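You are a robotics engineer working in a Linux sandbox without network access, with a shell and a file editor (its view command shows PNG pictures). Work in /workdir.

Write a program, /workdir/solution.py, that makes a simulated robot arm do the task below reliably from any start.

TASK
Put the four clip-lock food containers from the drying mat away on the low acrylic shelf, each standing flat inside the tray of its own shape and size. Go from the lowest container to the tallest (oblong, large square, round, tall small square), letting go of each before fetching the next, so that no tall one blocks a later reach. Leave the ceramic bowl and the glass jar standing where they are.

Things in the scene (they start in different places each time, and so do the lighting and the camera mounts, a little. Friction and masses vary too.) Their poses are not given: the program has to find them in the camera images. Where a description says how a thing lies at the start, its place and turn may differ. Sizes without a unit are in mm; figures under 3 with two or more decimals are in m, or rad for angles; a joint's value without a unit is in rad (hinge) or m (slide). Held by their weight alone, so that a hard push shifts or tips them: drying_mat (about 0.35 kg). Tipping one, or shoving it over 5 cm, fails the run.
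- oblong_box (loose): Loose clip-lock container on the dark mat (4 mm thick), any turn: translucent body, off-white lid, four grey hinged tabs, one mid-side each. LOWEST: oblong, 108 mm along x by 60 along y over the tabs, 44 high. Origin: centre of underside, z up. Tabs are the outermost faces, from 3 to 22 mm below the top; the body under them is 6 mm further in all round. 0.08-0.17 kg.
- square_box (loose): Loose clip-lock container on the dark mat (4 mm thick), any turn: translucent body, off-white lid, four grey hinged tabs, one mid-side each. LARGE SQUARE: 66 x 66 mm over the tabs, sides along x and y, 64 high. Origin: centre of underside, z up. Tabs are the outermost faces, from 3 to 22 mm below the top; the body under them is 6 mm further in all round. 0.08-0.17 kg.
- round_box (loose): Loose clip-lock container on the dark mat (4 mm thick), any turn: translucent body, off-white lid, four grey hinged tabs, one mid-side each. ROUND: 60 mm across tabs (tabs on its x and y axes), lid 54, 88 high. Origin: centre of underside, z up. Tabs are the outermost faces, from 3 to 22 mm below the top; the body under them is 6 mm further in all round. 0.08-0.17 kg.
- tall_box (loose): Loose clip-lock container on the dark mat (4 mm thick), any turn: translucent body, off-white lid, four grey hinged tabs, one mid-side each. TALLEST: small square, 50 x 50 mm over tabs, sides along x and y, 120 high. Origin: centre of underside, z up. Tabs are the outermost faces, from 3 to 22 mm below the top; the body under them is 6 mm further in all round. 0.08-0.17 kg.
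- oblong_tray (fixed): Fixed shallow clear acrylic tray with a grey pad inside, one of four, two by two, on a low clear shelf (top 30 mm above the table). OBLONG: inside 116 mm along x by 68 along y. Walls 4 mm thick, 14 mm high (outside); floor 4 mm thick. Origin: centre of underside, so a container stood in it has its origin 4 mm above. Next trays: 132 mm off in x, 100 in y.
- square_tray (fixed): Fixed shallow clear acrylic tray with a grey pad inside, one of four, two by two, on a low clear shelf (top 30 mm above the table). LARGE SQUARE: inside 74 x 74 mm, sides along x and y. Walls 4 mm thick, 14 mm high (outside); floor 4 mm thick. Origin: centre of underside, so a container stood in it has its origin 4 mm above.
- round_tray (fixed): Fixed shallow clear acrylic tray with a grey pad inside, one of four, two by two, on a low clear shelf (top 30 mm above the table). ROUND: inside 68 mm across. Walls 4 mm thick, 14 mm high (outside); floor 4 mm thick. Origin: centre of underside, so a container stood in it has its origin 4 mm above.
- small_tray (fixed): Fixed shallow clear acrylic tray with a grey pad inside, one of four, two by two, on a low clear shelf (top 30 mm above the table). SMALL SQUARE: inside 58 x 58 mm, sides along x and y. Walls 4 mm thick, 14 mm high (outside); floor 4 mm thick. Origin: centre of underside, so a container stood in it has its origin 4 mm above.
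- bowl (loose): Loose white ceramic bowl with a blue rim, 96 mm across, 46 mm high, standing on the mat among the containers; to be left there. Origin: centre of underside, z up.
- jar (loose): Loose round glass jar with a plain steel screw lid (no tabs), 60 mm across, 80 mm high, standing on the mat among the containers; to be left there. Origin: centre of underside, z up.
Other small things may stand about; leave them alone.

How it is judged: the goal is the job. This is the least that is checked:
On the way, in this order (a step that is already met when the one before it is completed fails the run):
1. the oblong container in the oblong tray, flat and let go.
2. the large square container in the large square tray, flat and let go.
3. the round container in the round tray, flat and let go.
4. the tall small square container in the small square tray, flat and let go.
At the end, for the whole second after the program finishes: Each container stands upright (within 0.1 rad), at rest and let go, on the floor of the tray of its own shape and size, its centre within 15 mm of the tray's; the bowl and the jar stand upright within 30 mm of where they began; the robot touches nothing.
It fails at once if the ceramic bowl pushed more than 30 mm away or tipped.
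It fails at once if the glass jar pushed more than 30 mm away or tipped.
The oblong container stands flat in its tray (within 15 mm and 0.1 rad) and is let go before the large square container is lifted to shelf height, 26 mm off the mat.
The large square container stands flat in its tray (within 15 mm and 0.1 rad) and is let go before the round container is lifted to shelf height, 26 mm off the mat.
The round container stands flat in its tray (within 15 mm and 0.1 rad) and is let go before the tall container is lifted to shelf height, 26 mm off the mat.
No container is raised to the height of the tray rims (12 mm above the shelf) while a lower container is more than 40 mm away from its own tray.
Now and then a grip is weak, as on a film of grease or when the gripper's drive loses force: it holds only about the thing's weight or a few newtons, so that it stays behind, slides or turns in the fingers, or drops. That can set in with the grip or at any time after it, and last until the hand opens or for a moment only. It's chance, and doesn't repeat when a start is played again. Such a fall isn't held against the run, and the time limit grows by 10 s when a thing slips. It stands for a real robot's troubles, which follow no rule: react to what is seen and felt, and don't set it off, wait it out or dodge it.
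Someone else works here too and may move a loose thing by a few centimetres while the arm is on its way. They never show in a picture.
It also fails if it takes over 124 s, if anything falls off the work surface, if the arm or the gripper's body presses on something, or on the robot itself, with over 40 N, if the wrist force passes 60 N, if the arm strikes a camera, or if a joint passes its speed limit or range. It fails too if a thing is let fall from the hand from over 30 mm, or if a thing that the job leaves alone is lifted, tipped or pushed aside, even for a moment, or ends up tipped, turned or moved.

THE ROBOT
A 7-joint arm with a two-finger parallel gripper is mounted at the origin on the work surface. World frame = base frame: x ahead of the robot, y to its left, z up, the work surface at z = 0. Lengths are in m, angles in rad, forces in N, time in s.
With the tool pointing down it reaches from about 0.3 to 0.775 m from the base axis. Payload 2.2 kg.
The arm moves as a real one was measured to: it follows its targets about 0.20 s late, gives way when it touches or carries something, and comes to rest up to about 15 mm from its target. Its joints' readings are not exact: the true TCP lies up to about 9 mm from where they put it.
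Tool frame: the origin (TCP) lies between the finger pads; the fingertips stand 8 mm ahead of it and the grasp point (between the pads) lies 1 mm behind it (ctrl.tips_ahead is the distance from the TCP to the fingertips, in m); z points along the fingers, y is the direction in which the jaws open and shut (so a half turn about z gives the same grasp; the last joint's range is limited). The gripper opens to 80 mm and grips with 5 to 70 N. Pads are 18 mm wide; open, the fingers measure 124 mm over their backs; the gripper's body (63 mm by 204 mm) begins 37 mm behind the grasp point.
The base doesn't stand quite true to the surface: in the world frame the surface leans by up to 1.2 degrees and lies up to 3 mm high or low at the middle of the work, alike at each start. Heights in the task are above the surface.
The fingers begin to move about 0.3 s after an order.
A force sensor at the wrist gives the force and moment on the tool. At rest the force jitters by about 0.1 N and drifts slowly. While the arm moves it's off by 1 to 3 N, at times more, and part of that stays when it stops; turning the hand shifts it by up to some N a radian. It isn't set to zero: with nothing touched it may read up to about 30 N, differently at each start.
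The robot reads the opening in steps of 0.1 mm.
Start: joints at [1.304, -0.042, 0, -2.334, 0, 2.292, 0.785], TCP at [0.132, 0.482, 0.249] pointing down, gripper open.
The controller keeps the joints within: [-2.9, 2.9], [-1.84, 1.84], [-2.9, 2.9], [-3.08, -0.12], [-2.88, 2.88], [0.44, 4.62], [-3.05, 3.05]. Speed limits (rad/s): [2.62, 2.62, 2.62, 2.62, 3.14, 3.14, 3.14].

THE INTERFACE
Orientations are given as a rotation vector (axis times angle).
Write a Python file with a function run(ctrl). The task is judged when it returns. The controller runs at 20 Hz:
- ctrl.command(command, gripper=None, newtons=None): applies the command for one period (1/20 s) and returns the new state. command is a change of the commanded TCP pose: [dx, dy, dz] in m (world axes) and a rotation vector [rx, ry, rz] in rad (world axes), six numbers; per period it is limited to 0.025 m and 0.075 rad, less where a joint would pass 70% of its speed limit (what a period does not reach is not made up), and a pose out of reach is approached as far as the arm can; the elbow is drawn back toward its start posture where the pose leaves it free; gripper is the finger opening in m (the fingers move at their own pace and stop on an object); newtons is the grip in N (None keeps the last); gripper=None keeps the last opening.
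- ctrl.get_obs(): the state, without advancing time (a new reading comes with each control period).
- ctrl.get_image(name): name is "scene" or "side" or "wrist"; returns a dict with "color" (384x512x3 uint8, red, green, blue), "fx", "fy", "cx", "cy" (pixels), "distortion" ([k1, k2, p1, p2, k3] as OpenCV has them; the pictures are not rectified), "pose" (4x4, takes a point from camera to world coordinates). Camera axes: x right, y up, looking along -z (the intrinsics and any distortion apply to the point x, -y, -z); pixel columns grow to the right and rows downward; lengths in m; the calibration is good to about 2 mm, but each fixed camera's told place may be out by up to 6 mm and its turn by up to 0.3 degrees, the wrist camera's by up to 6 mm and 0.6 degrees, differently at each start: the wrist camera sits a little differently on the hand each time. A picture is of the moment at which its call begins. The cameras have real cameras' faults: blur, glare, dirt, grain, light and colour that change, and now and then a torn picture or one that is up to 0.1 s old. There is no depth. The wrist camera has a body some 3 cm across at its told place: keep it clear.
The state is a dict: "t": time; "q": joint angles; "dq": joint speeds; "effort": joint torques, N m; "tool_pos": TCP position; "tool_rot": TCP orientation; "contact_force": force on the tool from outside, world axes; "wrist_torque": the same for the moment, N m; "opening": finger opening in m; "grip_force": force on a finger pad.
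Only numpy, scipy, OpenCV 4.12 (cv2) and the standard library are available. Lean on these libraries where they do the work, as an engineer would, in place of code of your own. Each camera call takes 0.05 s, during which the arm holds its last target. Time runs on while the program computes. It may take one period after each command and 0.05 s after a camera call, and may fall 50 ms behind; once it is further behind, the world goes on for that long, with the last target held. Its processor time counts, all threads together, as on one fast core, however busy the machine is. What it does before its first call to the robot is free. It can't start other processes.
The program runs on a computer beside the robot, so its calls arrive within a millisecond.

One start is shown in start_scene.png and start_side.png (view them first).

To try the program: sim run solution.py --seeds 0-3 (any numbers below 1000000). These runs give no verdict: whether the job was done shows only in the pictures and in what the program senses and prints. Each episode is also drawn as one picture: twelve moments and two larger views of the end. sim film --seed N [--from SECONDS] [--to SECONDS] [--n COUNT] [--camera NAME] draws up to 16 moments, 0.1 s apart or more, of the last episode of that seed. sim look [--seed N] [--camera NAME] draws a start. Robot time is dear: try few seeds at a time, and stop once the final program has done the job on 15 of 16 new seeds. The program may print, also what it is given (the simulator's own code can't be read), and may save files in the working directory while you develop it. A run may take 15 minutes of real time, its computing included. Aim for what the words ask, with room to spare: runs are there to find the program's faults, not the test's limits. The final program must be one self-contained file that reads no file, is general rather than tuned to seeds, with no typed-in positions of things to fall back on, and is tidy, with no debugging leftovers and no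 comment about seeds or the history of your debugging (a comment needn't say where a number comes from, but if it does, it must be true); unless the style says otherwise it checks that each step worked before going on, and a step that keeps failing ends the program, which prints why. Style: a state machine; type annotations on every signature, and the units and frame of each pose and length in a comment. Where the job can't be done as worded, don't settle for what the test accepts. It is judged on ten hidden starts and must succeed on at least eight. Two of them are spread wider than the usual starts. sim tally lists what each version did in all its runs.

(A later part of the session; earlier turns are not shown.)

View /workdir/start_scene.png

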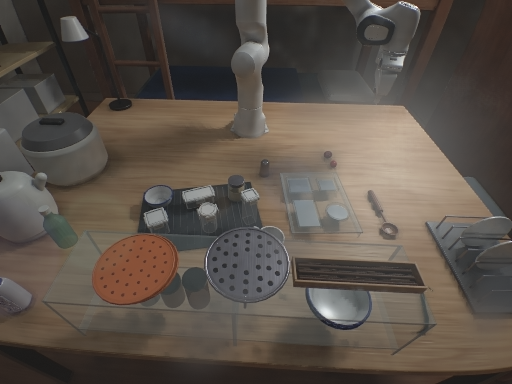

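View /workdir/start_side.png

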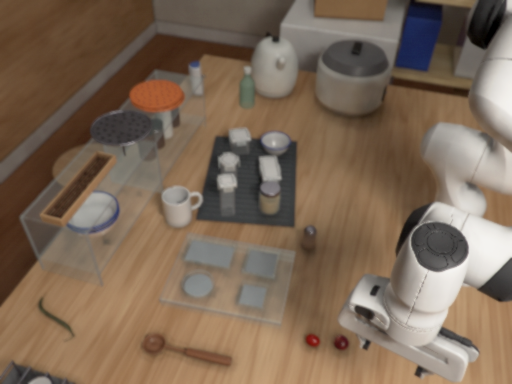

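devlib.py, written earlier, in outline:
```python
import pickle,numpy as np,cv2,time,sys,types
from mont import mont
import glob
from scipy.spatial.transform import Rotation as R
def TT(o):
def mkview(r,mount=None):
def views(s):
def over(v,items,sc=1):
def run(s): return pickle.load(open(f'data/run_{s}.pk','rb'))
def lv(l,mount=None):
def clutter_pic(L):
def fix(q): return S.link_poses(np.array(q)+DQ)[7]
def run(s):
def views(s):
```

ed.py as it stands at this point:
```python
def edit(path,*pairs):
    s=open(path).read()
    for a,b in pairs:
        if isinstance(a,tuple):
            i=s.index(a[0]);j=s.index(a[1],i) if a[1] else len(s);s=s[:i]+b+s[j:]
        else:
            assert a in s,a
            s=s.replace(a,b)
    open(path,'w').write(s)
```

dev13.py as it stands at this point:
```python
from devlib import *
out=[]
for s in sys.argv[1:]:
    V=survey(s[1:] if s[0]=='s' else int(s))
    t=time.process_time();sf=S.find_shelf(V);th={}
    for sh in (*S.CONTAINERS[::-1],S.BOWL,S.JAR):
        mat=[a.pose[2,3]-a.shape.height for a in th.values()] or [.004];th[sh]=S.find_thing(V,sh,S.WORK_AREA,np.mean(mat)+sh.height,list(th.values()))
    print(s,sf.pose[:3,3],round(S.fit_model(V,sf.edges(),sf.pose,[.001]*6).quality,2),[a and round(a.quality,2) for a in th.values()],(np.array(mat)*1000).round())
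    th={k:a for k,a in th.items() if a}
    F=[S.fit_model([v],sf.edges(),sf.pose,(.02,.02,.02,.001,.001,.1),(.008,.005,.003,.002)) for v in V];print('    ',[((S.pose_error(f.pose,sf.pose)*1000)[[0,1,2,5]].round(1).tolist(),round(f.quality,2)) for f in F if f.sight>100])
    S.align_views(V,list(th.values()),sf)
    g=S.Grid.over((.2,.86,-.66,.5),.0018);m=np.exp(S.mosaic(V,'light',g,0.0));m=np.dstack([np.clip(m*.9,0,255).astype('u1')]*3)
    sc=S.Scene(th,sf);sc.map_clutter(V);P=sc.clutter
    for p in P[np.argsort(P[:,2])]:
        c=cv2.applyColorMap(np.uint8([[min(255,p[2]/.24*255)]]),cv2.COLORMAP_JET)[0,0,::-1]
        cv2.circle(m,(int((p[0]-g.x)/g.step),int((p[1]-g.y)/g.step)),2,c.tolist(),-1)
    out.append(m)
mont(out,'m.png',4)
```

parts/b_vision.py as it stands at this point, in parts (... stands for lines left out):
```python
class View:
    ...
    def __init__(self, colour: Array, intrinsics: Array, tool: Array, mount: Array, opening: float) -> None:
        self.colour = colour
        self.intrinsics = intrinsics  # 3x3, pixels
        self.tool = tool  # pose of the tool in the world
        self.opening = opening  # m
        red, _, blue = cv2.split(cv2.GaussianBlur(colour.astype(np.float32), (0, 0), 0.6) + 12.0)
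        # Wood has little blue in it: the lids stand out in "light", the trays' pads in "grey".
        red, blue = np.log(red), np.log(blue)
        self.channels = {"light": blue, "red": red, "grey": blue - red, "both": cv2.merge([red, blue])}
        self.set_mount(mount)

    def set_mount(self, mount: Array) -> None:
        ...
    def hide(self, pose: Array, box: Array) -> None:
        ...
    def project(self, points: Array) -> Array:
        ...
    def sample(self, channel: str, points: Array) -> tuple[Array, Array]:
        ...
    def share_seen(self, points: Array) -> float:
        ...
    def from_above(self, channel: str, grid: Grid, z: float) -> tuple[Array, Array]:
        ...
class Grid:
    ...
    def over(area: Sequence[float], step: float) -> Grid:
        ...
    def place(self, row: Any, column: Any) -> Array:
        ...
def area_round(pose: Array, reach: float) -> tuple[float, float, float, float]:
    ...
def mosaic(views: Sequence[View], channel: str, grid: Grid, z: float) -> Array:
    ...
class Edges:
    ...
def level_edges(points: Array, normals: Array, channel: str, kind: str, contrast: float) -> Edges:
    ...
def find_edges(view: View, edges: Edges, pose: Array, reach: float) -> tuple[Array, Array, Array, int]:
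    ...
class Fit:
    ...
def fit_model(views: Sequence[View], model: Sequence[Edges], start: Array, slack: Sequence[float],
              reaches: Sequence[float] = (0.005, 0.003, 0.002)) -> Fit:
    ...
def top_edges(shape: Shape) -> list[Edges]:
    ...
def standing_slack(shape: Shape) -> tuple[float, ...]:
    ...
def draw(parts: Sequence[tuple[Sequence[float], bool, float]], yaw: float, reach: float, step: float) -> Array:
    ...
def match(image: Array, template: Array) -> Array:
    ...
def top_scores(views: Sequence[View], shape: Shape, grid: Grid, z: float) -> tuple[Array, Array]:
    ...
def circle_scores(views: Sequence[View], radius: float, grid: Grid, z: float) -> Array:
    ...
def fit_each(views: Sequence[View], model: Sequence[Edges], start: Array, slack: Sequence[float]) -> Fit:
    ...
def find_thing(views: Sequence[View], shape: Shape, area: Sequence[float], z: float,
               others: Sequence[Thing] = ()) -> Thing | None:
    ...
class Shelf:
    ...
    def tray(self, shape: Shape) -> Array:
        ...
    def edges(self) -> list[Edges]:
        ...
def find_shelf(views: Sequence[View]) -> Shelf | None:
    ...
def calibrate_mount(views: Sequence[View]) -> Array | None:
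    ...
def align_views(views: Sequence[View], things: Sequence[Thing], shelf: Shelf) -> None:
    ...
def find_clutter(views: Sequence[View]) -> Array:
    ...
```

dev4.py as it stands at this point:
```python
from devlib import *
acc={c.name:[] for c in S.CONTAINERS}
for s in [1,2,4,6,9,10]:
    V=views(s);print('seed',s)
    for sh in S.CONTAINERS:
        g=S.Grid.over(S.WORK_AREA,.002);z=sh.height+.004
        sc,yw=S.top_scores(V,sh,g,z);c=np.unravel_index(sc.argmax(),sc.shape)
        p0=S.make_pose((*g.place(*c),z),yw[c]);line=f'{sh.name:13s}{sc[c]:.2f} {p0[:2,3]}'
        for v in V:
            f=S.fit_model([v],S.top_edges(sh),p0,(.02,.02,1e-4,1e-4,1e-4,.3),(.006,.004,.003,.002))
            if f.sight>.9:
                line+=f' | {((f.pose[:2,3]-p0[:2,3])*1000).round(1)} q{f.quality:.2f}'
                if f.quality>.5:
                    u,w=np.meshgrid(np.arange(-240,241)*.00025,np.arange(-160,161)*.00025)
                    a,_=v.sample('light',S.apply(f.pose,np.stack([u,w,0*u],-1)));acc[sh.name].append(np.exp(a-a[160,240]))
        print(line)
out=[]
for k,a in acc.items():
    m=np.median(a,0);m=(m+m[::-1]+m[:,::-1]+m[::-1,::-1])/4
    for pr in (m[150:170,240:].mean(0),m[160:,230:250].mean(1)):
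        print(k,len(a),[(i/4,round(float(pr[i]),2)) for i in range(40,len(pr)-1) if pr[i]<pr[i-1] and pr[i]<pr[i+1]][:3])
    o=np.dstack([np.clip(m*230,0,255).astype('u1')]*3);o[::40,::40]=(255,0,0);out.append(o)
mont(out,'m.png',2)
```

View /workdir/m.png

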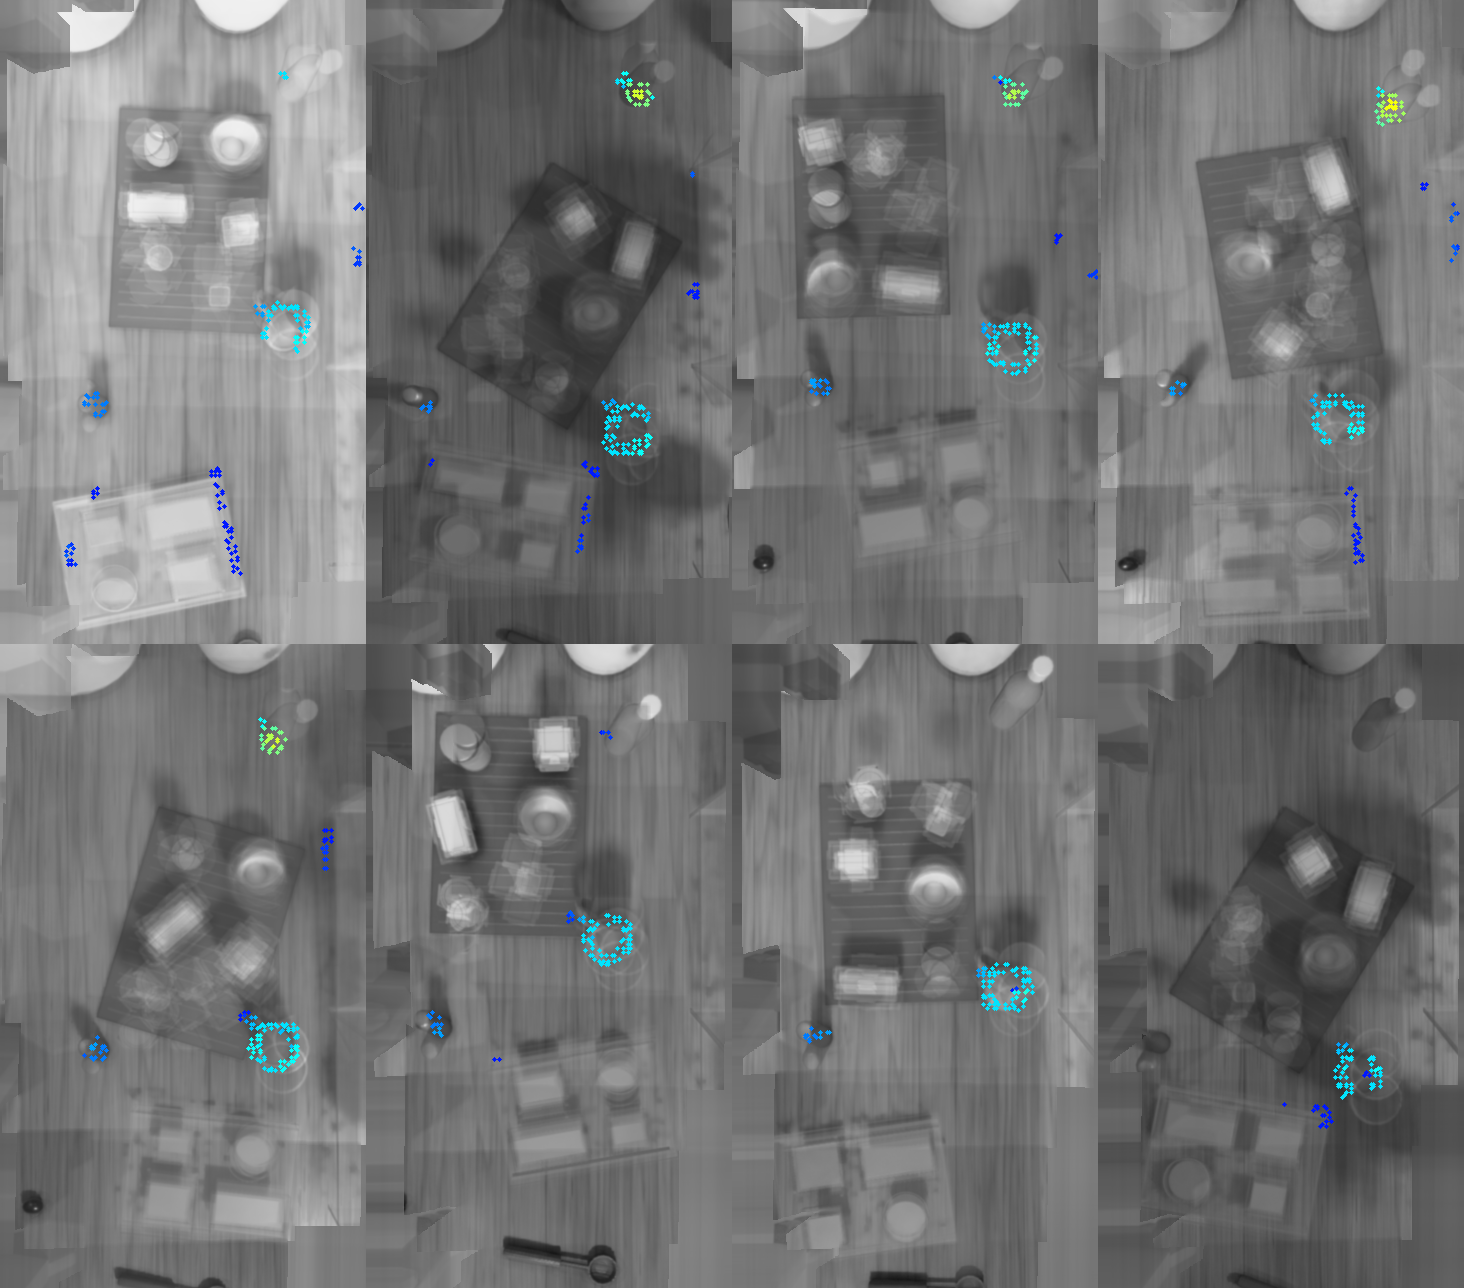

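```bash
cd /workdir; python3 -c "
from devlib import *
L=run(1)
for st,h,tr,o in L['steps'][::2]:
    if 26<o['t']<31: print(st,round(o['t'],2),(h[:3]*1000).round(1),((fix(o['q'])[:3,3]-h[:3])*1000).round(1),(tr*1000).round(),o['contact_force'].round(1),o['q'].round(2))
for s,a,b in((2,55.7,57.4),(3,49.8,51.4)):
  print([(round(o['t'],2),round(o['grip_force'],1)) for st,h,tr,o in run(s)['steps'] if a<o['t']<b])
L0=run(0);L3=run(3)
mont([l[2] for l in [L0['looks'][i] for i in (4,9,10,11)]+[l for l in L3['looks'] if l[0]=='release'][-3:-1]+[l for l in L['looks'] if l[0] in('release','set_down')][-2:]],'m.png',4)
"; sim film --seed 1 --from 26 --to 31 --n 6 --camera side
```

View /workdir/m.png

```text
carry 26.05 [387.7 201.6 108.5] [-6.7 -9.  61.4] [ 0. -0. -0.  0. -0.  0.] [ 1.4 -9.8 -4.8] [ 0.08 -0.11  0.25 -2.77 -1.21  3.06  2.13]
carry 26.2 [387.7 201.6 101.3] [-7.4 -7.8 52.1] [ 0. -0. -0.  0. -0.  0.] [ 0.2 -9.  -6.1] [ 0.05 -0.04  0.27 -2.71 -1.47  3.06  2.37]
carry 26.3 [387.7 201.6 101.3] [-7.  -5.4 42.4] [ 0. -0. -0.  0. -0.  0.] [-0.  -9.5 -6.3] [ 0.05  0.    0.27 -2.69 -1.56  3.06  2.47]
carry 26.45 [387.7 201.6 101.3] [-4.7 -2.8 34.3] [ 0. -0. -0.  0. -0.  0.] [-0.3 -9.2 -6.2] [ 0.05  0.04  0.27 -2.66 -1.6   3.06  2.5 ]
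carry 26.55 [387.7 201.6 101.3] [-3.3 -2.3 32.4] [ 0. -0. -0.  0. -0.  0.] [-0.2 -9.6 -6. ] [ 0.05  0.05  0.26 -2.65 -1.6   3.06  2.51]
carry 26.7 [387.7 201.6 101.3] [-2.  -3.2 32.1] [ 0. -0. -0.  0. -0.  0.] [-0.3 -9.5 -5.3] [ 0.05  0.06  0.26 -2.65 -1.6   3.06  2.51]
carry 26.8 [387.7 201.6 101.3] [-1.8 -3.6 32.1] [ 0. -0. -0.  0. -0.  0.] [-0.2 -9.7 -5.2] [ 0.06  0.06  0.26 -2.65 -1.6   3.06  2.51]
set_down 27.05 [387.9 201.   96.8] [-2.2 -2.7 36.4] [  2.   3. -18.  22.  -2.   5.] [ 0.4 -9.  -4.7] [ 0.07  0.06  0.24 -2.65 -1.6   3.06  2.51]
set_down 27.15 [388.  200.7  94.7] [-3.3 -2.2 36.8] [  2.   4. -18.  26.   2.   1.] [ -0.  -10.1  -5.1] [ 0.07  0.06  0.24 -2.64 -1.68  3.06  2.58]
set_down 27.25 [388.  200.7  94.7] [-3.8 -2.  33. ] [  4.   4. -18.  25.   9.  -0.] [-0.7 -9.4 -5.4] [ 0.07  0.08  0.24 -2.63 -1.75  3.06  2.65]
set_down 27.35 [388.  200.7  94.7] [-2.2 -1.7 29.7] [  4.   3. -18.  23.   6.   6.] [-0.2 -9.4 -5.4] [ 0.07  0.09  0.24 -2.62 -1.76  3.06  2.66]
set_down 27.45 [388.  200.7  94.7] [-0.4 -1.8 27.6] [  3.   4. -18.  24.   1.   9.] [ 0.3 -9.1 -6.2] [ 0.08  0.1   0.23 -2.61 -1.76  3.06  2.66]
set_down 27.55 [388.  200.7  94.7] [ 0.2 -1.6 26.5] [  2.   4. -18.  26.  -1.   9.] [ 0.3 -9.8 -5.5] [ 0.08  0.11  0.23 -2.61 -1.77  3.06  2.67]
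set_down 27.65 [388.  200.7  94.7] [-0.2 -1.4 26.1] [  2.   4. -18.  29.   0.   6.] [ 0.1 -9.6 -5.8] [ 0.08  0.11  0.23 -2.6  -1.78  3.06  2.68]
set_down 27.75 [388.  200.7  94.7] [-0.7 -1.  26. ] [  2.   4. -18.  30.   2.   5.] [-0.3 -9.2 -5.3] [ 0.08  0.11  0.23 -2.6  -1.79  3.06  2.69]
set_down 27.85 [388.  200.7  94.7] [-0.7 -0.7 26.1] [  3.   4. -18.  30.   2.   6.] [-0.2 -9.  -5.3] [ 0.08  0.11  0.23 -2.6  -1.8   3.06  2.7 ]
set_down 27.95 [388.  200.7  94.7] [-0.3 -0.9 26.2] [  3.   4. -18.  32.   3.   7.] [-0.1 -9.4 -5.6] [ 0.09  0.11  0.23 -2.6  -1.8   3.06  2.7 ]
set_down 28.05 [388.  200.7  94.7] [ 0.1 -1.2 26.3] [  2.   4. -18.  34.   3.   8.] [ 0.3 -9.2 -5.4] [ 0.09  0.11  0.23 -2.6  -1.8   3.06  2.7 ]
set_down 28.15 [388.  200.7  94.7] [ 0.3 -1.3 26.4] [  2.   4. -18.  35.   4.   9.] [ 0.4 -9.2 -5.4] [ 0.09  0.11  0.22 -2.6  -1.8   3.06  2.7 ]
set_down 28.25 [388.  200.7  94.7] [ 0.1 -1.1 26.3] [  2.   5. -18.  37.   5.   9.] [ 0.2 -9.5 -5.6] [ 0.09  0.11  0.22 -2.6  -1.8   3.06  2.7 ]
set_down 28.35 [388.  200.7  93.2] [-0.1 -0.8 27.8] [  2.   5. -18.  38.   5.   9.] [ 0.4 -9.5 -5.6] [ 0.09  0.11  0.22 -2.6  -1.8   3.06  2.7 ]
set_down 28.45 [388.  200.7  90.2] [-0.2 -0.6 30.7] [  2.   4. -18.  38.   5.   9.] [ 0.3 -9.5 -5.4] [ 0.09  0.11  0.22 -2.6  -1.81  3.06  2.71]
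set_down 28.55 [388.  200.7  87.2] [-0.4 -0.9 32.7] [  2.   5. -18.  39.   7.   8.] [  0.2 -10.   -5.3] [ 0.09  0.12  0.22 -2.6  -1.83  3.06  2.73]
set_down 28.65 [388.  200.7  84.2] [-0.7 -1.1 33.6] [  3.   5. -18.  38.   8.   8.] [ -0.4 -10.1  -5.1] [ 0.09  0.12  0.22 -2.59 -1.85  3.06  2.75]
set_down 28.75 [388.  200.7  81.2] [-0.9 -1.1 34. ] [  3.   5. -18.  37.   7.   8.] [-0.2 -9.5 -5.1] [ 0.09  0.13  0.22 -2.59 -1.87  3.06  2.77]
set_down 28.85 [388.  200.7  78.2] [-0.9 -1.  34.1] [  3.   5. -18.  36.   5.   8.] [ 0.2 -9.7 -5.4] [ 0.09  0.14  0.22 -2.58 -1.89  3.06  2.79]
set_down 28.95 [388.  200.7  75.2] [-1.2 -0.3 34.2] [  4.   5. -18.  35.   3.   7.] [-0.1 -9.3 -5.5] [ 0.09  0.16  0.23 -2.57 -1.92  3.06  2.81]
set_down 29.05 [388.  200.7  72.2] [-1.7  1.  34.2] [  4.   4. -18.  32.   0.   4.] [ 0.6 -9.1 -5.9] [ 0.09  0.17  0.23 -2.56 -1.94  3.06  2.84]
set_down 29.15 [388.  200.7  69.2] [-1.7  1.7 34.2] [  5.   3. -18.  31.  -0.   3.] [ 0.1 -9.1 -5.7] [ 0.08  0.18  0.24 -2.56 -1.96  3.05  2.86]
set_down 29.25 [388.  200.7  66.2] [-1.4  1.5 34.2] [  5.   3. -18.  32.   0.   3.] [-0.5 -9.  -5.9] [ 0.08  0.19  0.25 -2.55 -1.98  3.04  2.88]
set_down 29.35 [388.  200.7  63.2] [-1.1  0.8 34.3] [  5.   3. -18.  33.   0.   3.] [-0.1 -9.5 -5.4] [ 0.07  0.2   0.26 -2.55 -2.    3.04  2.9 ]
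set_down 29.45 [388.  200.7  62.7] [-0.8  0.1 31.9] [  5.   4. -18.  33.   0.   3.] [ 0.1 -9.4 -5.5] [ 0.05  0.21  0.27 -2.54 -2.02  3.03  2.92]
set_down 29.55 [388.  200.7  62.7] [-0.6 -0.1 29.4] [  5.   4. -18.  33.  -1.   4.] [ 0.2 -9.3 -5.6] [ 0.04  0.22  0.29 -2.54 -2.03  3.03  2.93]
set_down 29.65 [388.  200.7  62.7] [-0.3  0.4 27.9] [  4.   4. -18.  32.  -3.   4.] [ 0.2 -9.5 -5.7] [ 0.03  0.22  0.3  -2.54 -2.03  3.02  2.93]
release 29.75 [388.  200.7  62.7] [-0.1  0.9 27.4] [  4.   4. -18.  32.  -3.   4.] [ 0.1 -9.5 -5.4] [ 0.02  0.23  0.31 -2.53 -2.03  3.02  2.93]
release 29.85 [388.  200.7  62.7] [-0.1  1.3 27.3] [  4.   4. -18.  32.  -3.   4.] [ 0.1 -9.5 -5.6] [ 0.01  0.23  0.32 -2.53 -2.04  3.02  2.93]
release 29.95 [388.  200.7  62.7] [ 0.1  1.5 27.5] [  4.   4. -18.  32.  -3.   4.] [ 0.2 -9.4 -5.8] [ 0.01  0.23  0.32 -2.53 -2.04  3.02  2.93]
release 30.05 [388.  200.7  62.7] [ 0.4  1.8 27.8] [  4.   4. -18.  32.  -3.   4.] [-0.2 -9.5 -4.4] [-0.    0.23  0.33 -2.53 -2.04  3.02  2.93]
release 30.15 [388.  200.7  62.7] [ 0.7  1.9 28.1] [  4.   4. -18.  32.  -3.   4.] [-0.3 -9.5 -4.3] [-0.01  0.23  0.34 -2.53 -2.04  3.02  2.93]
release 30.25 [388.  200.7  62.7] [ 0.9  2.  28.4] [  4.   4. -18.  32.  -3.   4.] [-0.2 -9.2 -4.4] [-0.01  0.23  0.34 -2.53 -2.04  3.01  2.93]
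release 30.35 [388.  200.7  62.7] [ 1.1  2.1 28.6] [  4.   4. -18.  32.  -3.   4.] [ 0.1 -9.4 -4.7] [-0.02  0.23  0.35 -2.53 -2.04  3.01  2.93]
release 30.45 [388.  200.7  65.2] [ 1.2  2.2 26.3] [  3.   2. -18.  28.   0.   5.] [ 0.2 -9.1 -4.8] [-0.02  0.23  0.35 -2.53 -2.04  3.01  2.93]
release 30.55 [388.  200.7  71.9] [ 1.5  1.9 19.7] [  3.   2. -18.  26.   0.   6.] [ 0.  -9.1 -4.6] [-0.03  0.23  0.35 -2.53 -2.04  3.01  2.93]
release 30.65 [388.  200.7  81.3] [ 1.8  1.5 10.4] [  2.   2. -18.  25.   0.   7.] [-0.3 -9.3 -4.6] [-0.03  0.23  0.35 -2.53 -2.03  3.01  2.93]
release 30.75 [388.  200.7  91.1] [3.8 2.7 2.8] [  1.   1. -18.  26.   0.   7.] [-1.1 -9.6 -5.6] [-0.03  0.22  0.35 -2.53 -2.    3.01  2.89]
release 30.85 [388.  200.7  98.8] [6.2 4.9 1. ] [ -1.  -1. -18.  26.  -1.   8.] [-0.7 -9.5 -4.9] [-0.03  0.21  0.35 -2.54 -1.94  3.02  2.83]
release 30.95 [388.  200.7 102.5] [7.2 5.  5.1] [ -4.  -3. -18.  24.  -3.   6.] [ 0.9 -9.8 -5.2] [-0.03  0.19  0.34 -2.55 -1.88  3.04  2.78]
[(55.75, 0.0), (55.8, 0.0), (55.85, 0.0), (55.9, 45.0), (55.95, 45.0), (56.0, 45.0), (56.2, 4.6), (56.25, 4.5), (56.3, 4.5), (56.35, 4.5), (56.4, 4.5), (56.45, 4.5), (56.5, 4.5), (56.55, 4.5), (56.6, 4.5), (56.65, 4.5), (56.7, 4.5), (56.75, 4.5), (56.8, 4.5), (56.85, 4.5), (56.9, 4.5), (56.95, 4.5), (57.0, 4.5), (57.05, 0.0), (57.1, 0.0), (57.15, 0.0), (57.2, 0.0), (57.25, 0.0), (57.3, 0.0), (57.35, 0.0)]
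[(49.83, 0.0), (49.88, 0.0), (49.93, 45.0), (49.98, 45.0), (50.03, 45.0), (50.23, 2.5), (50.28, 2.4), (50.33, 2.4), (50.38, 2.4), (50.43, 2.4), (50.48, 2.4), (50.53, 2.4), (50.58, 2.4), (50.63, 2.4), (50.68, 2.4), (50.73, 2.4), (50.78, 2.4), (50.83, 2.4), (50.88, 2.4), (50.93, 2.4), (50.98, 2.4), (51.03, 2.4), (51.08, 0.0), (51.13, 0.0), (51.18, 0.0), (51.23, 0.0), (51.28, 0.0), (51.33, 0.0), (51.38, 0.0)]
picture: /workdir/pics/part_1_1.png
```

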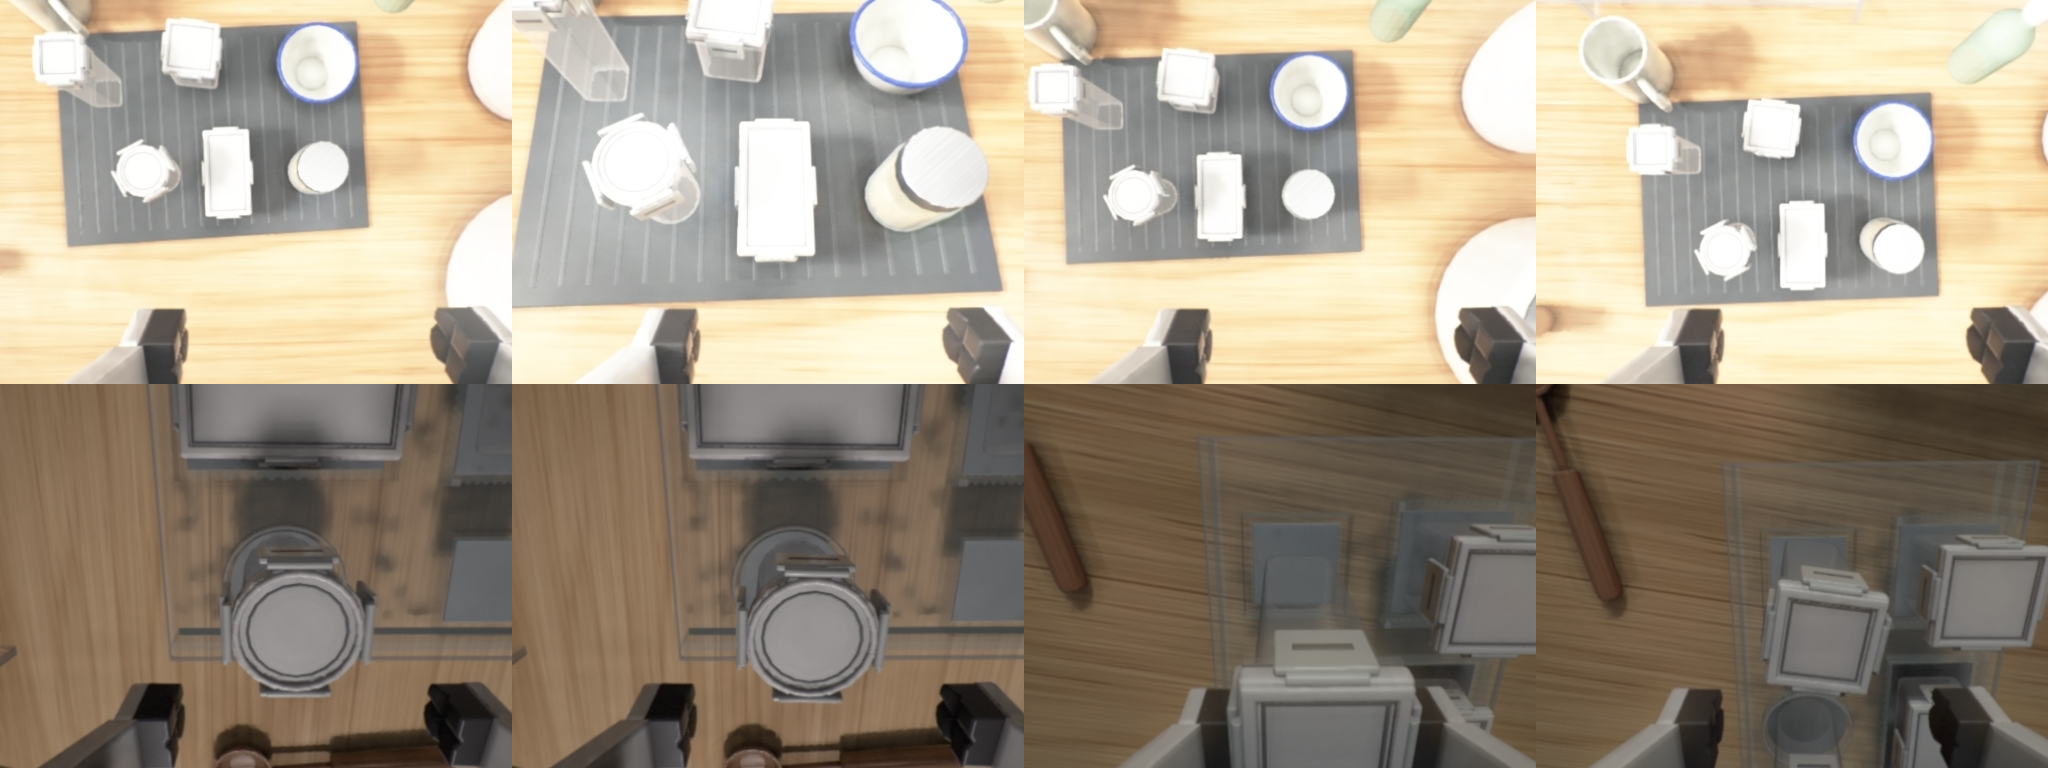

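```bash
cd /workdir; python3 - <<'E'
from ed import edit
edit('parts/b_vision.py',
(("        red, _, blue = cv2.split","        self.set_mount(mount)"),'''        red, _, blue = cv2.split(cv2.GaussianBlur(colour.astype(np.float32), (0, 0), 0.6))
        # Wood has little blue in it: the lids stand out in "light", the trays' pads in "grey". The
        # second term of the scale brings out what is left of an edge in an overexposed picture.
        grey = np.log((blue + 12) / (red + 12))
        red, blue = (np.log(shade + 12) - 0.25 * np.log(260 - shade) for shade in (red, blue))
        self.channels = {"light": blue, "red": red, "grey": grey, "both": cv2.merge([red, blue])}
'''))
E
cat > dev17.py <<'E'
from devlib import *
# replay all close looks: fit quality for the target, and in-hand pitch
for s in map(int,sys.argv[1:]):
    L=run(s);M=L['looks'][-1][5];th={n:p for n,p in L['scene0'][0]};gone={}
    for st,t,n,r,h in L['held']: gone.setdefault(n,t-1)
    print('seed',s)
    for sh in S.CONTAINERS:
        line=f'{sh.name:13s}';p=th[sh.name]
        for l in L['looks'][1:]:
            if l[0] in('survey','inspect','approach') and l[1]<gone.get(sh.name,1e9):
                v=lv(l,M)
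                if v.share_seen(S.apply(p,S.top_edges(sh)[0].points))>.6:
                    f=S.fit_model([v],S.top_edges(sh),p,S.standing_slack(sh),(.008,.005,.003,.002));line+=f' {l[0][0]}{f.quality:.2f}/{(f.pose[2,3]-sh.height)*1000:.0f}'
        for st,t,n,r,h in L['held']:
            if st=='take' and n==sh.name:
                v=lv([l for l in L['looks'] if l[1]==t][-1]);f=S.fit_model([v],S.top_edges(sh),v.tool@h,(.01,.01,.01,.1,.1,.03));line+=f' | held q{f.quality:.2f} {(S.pose_error(np.linalg.inv(v.tool)@f.pose,h)*1000).round(1)[[0,2,4]]}'
        print(line)
E
python3 dev17.py 0 1 2 3 9; python3 dev13.py 0 1 2 3 6 9 s4 s10 | grep -v '^  '
```

View /workdir/m.png

```text
seed 0
oblong        s0.95/-3 s1.00/-3 s1.00/3 s0.95/1 s1.00/-3 i1.00/-2
large square  s0.93/-4 s1.00/-1 s0.93/3 s1.00/-0 s1.00/-4
round         s0.92/-2 s0.85/-1 s0.80/3 s0.94/-1 i0.84/-0
tall square   s1.00/-5 s1.00/-2 s0.92/1 s0.95/4 s1.00/-2 s0.90/-7
seed 1
oblong        s0.92/-0 s0.98/4 s1.00/1 s1.00/-0 s0.95/-2 i1.00/1 a1.00/-0 | held q1.00 [ 0.4 -1.8 -1.5]
large square  s0.93/-4 s1.00/-1 s1.00/1 s1.00/-1 s1.00/-3 i1.00/-1 i1.00/0 a1.00/1 | held q1.00 [ -0.5  -0.4 -46.8]
round         s0.82/2 s0.91/-1 s0.75/-2 s0.91/1 i0.73/-0 i0.87/-1 a0.88/0 | held q1.00 [-0.  -0.3 -8.7]
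tall square   s0.89/-2 s1.00/2 s0.90/-0 i1.00/0 a1.00/2 | held q1.00 [ -0.4  -0.8 -43.5]
seed 2
oblong        s0.98/1 s1.00/1 s1.00/2 s1.00/1 s0.97/1 i1.00/2 a1.00/2 | held q1.00 [ 0.6 -0.5  1.7]
large square  s0.91/-2 s1.00/-2 i1.00/-1 a1.00/0 | held q1.00 [-0.4 -0.4  0.2]
round         s0.84/1 s0.99/-1 s0.94/1 s0.84/-1 i0.86/-1 i0.96/-2 a0.93/-1 | held q1.00 [ -1.3  -0.1 -34.5] | held q1.00 [ -0.5  -0.2 -25.1]
tall square   s0.97/-4 s1.00/-2 s0.89/-1 s1.00/-1 s1.00/-2 i1.00/0 i1.00/0 i1.00/-1 a1.00/1 | held q1.00 [ -1.2   0.1 -38.1]
seed 3
oblong        s1.00/0 s1.00/3 s0.98/4 s1.00/4 s1.00/2 i1.00/3 a1.00/3 | held q1.00 [ 0.2  0.6 16.1]
large square  s0.93/-5 s1.00/-3 s0.89/-1 s1.00/-3 i1.00/2 a1.00/2 | held q0.98 [  1.1   0.6 -69.4]
round         s0.87/-2 s0.81/-0 s0.88/4 s0.93/-0 i0.56/11 i0.89/0 a0.96/1 | held q1.00 [  0.3   0.6 -28.5] | held q1.00 [-0.  -0.4 -5.1] | held q0.98 [ -1.    0.9 -42.8]
tall square   s1.00/-0 s0.89/-1 i0.98/6 i1.00/6 i1.00/3 a0.98/4 | held q1.00 [ -1.    1.6 -47.4]
seed 9
oblong        s0.70/-4 s0.73/-2 s0.72/1 s0.64/-1 s0.77/-4 s0.70/-5 i0.75/0 a0.71/2 | held q1.00 [ 1.  -1.3 20.2]
large square  s0.53/-2 s0.58/3 s0.50/4 s0.51/1 s0.58/0 s0.57/-2 i0.49/4 i0.58/2 a0.48/2 | held q1.00 [ -2.    1.3 -10.4]
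round         s0.84/0 s0.81/-1 s0.62/10 s0.92/-0 i0.54/-3 i0.31/11 i0.42/9 a0.41/6 | held q1.00 [-0.8 -0.8 -8.2]
tall square   s0.55/-1 s1.00/3 s0.32/2 s1.00/1 s1.00/-1 i0.49/4 i0.62/4 i0.48/1 a0.40/2 | held q1.00 [-1.3  0.4  6.4]
0 [0.4707 0.326  0.0365] 0.54 [0.99, 0.91, 1.0, 1.0, 0.9, 0.65] [-1. -2. -2. -1. -2.]
1 [0.4517 0.2638 0.0351] 0.63 [0.95, 0.89, 1.0, 0.98, 0.7, 0.63] [ 1.  0. -1.  0.  0.]
2 [0.5515 0.217  0.0337] 0.64 [1.0, 0.92, 0.95, 1.0, 0.62, 0.61] [-1. -0. -2.  1. -0.]
3 [0.5175 0.2283 0.0356] 0.59 [1.0, 0.89, 0.98, 1.0, 0.81, 0.74] [ 0.  0. -3.  2. -0.]
6 [0.5245 0.3403 0.0347] 0.55 [1.0, 0.89, 1.0, 1.0, 0.81, 0.64] [-1. -1. -0. -0. -0.]
9 [0.576  0.2879 0.0347] 0.59 [1.0, 0.86, 1.0, 0.99, 1.0, 0.51] [ 1. -0.  1.  0.  1.]
s4 [0.5874 0.1719 0.034 ] 0.53 [1.0, 0.85, 0.99, 0.97, 0.88, 0.62] [-1.  3. -7.  1. -1.]
s10 [0.442  0.3165 0.0354] 0.63 [1.0, 0.88, 0.98, 0.97, 0.56, 0.67] [-2. -3. -0.  2. -1.]
```

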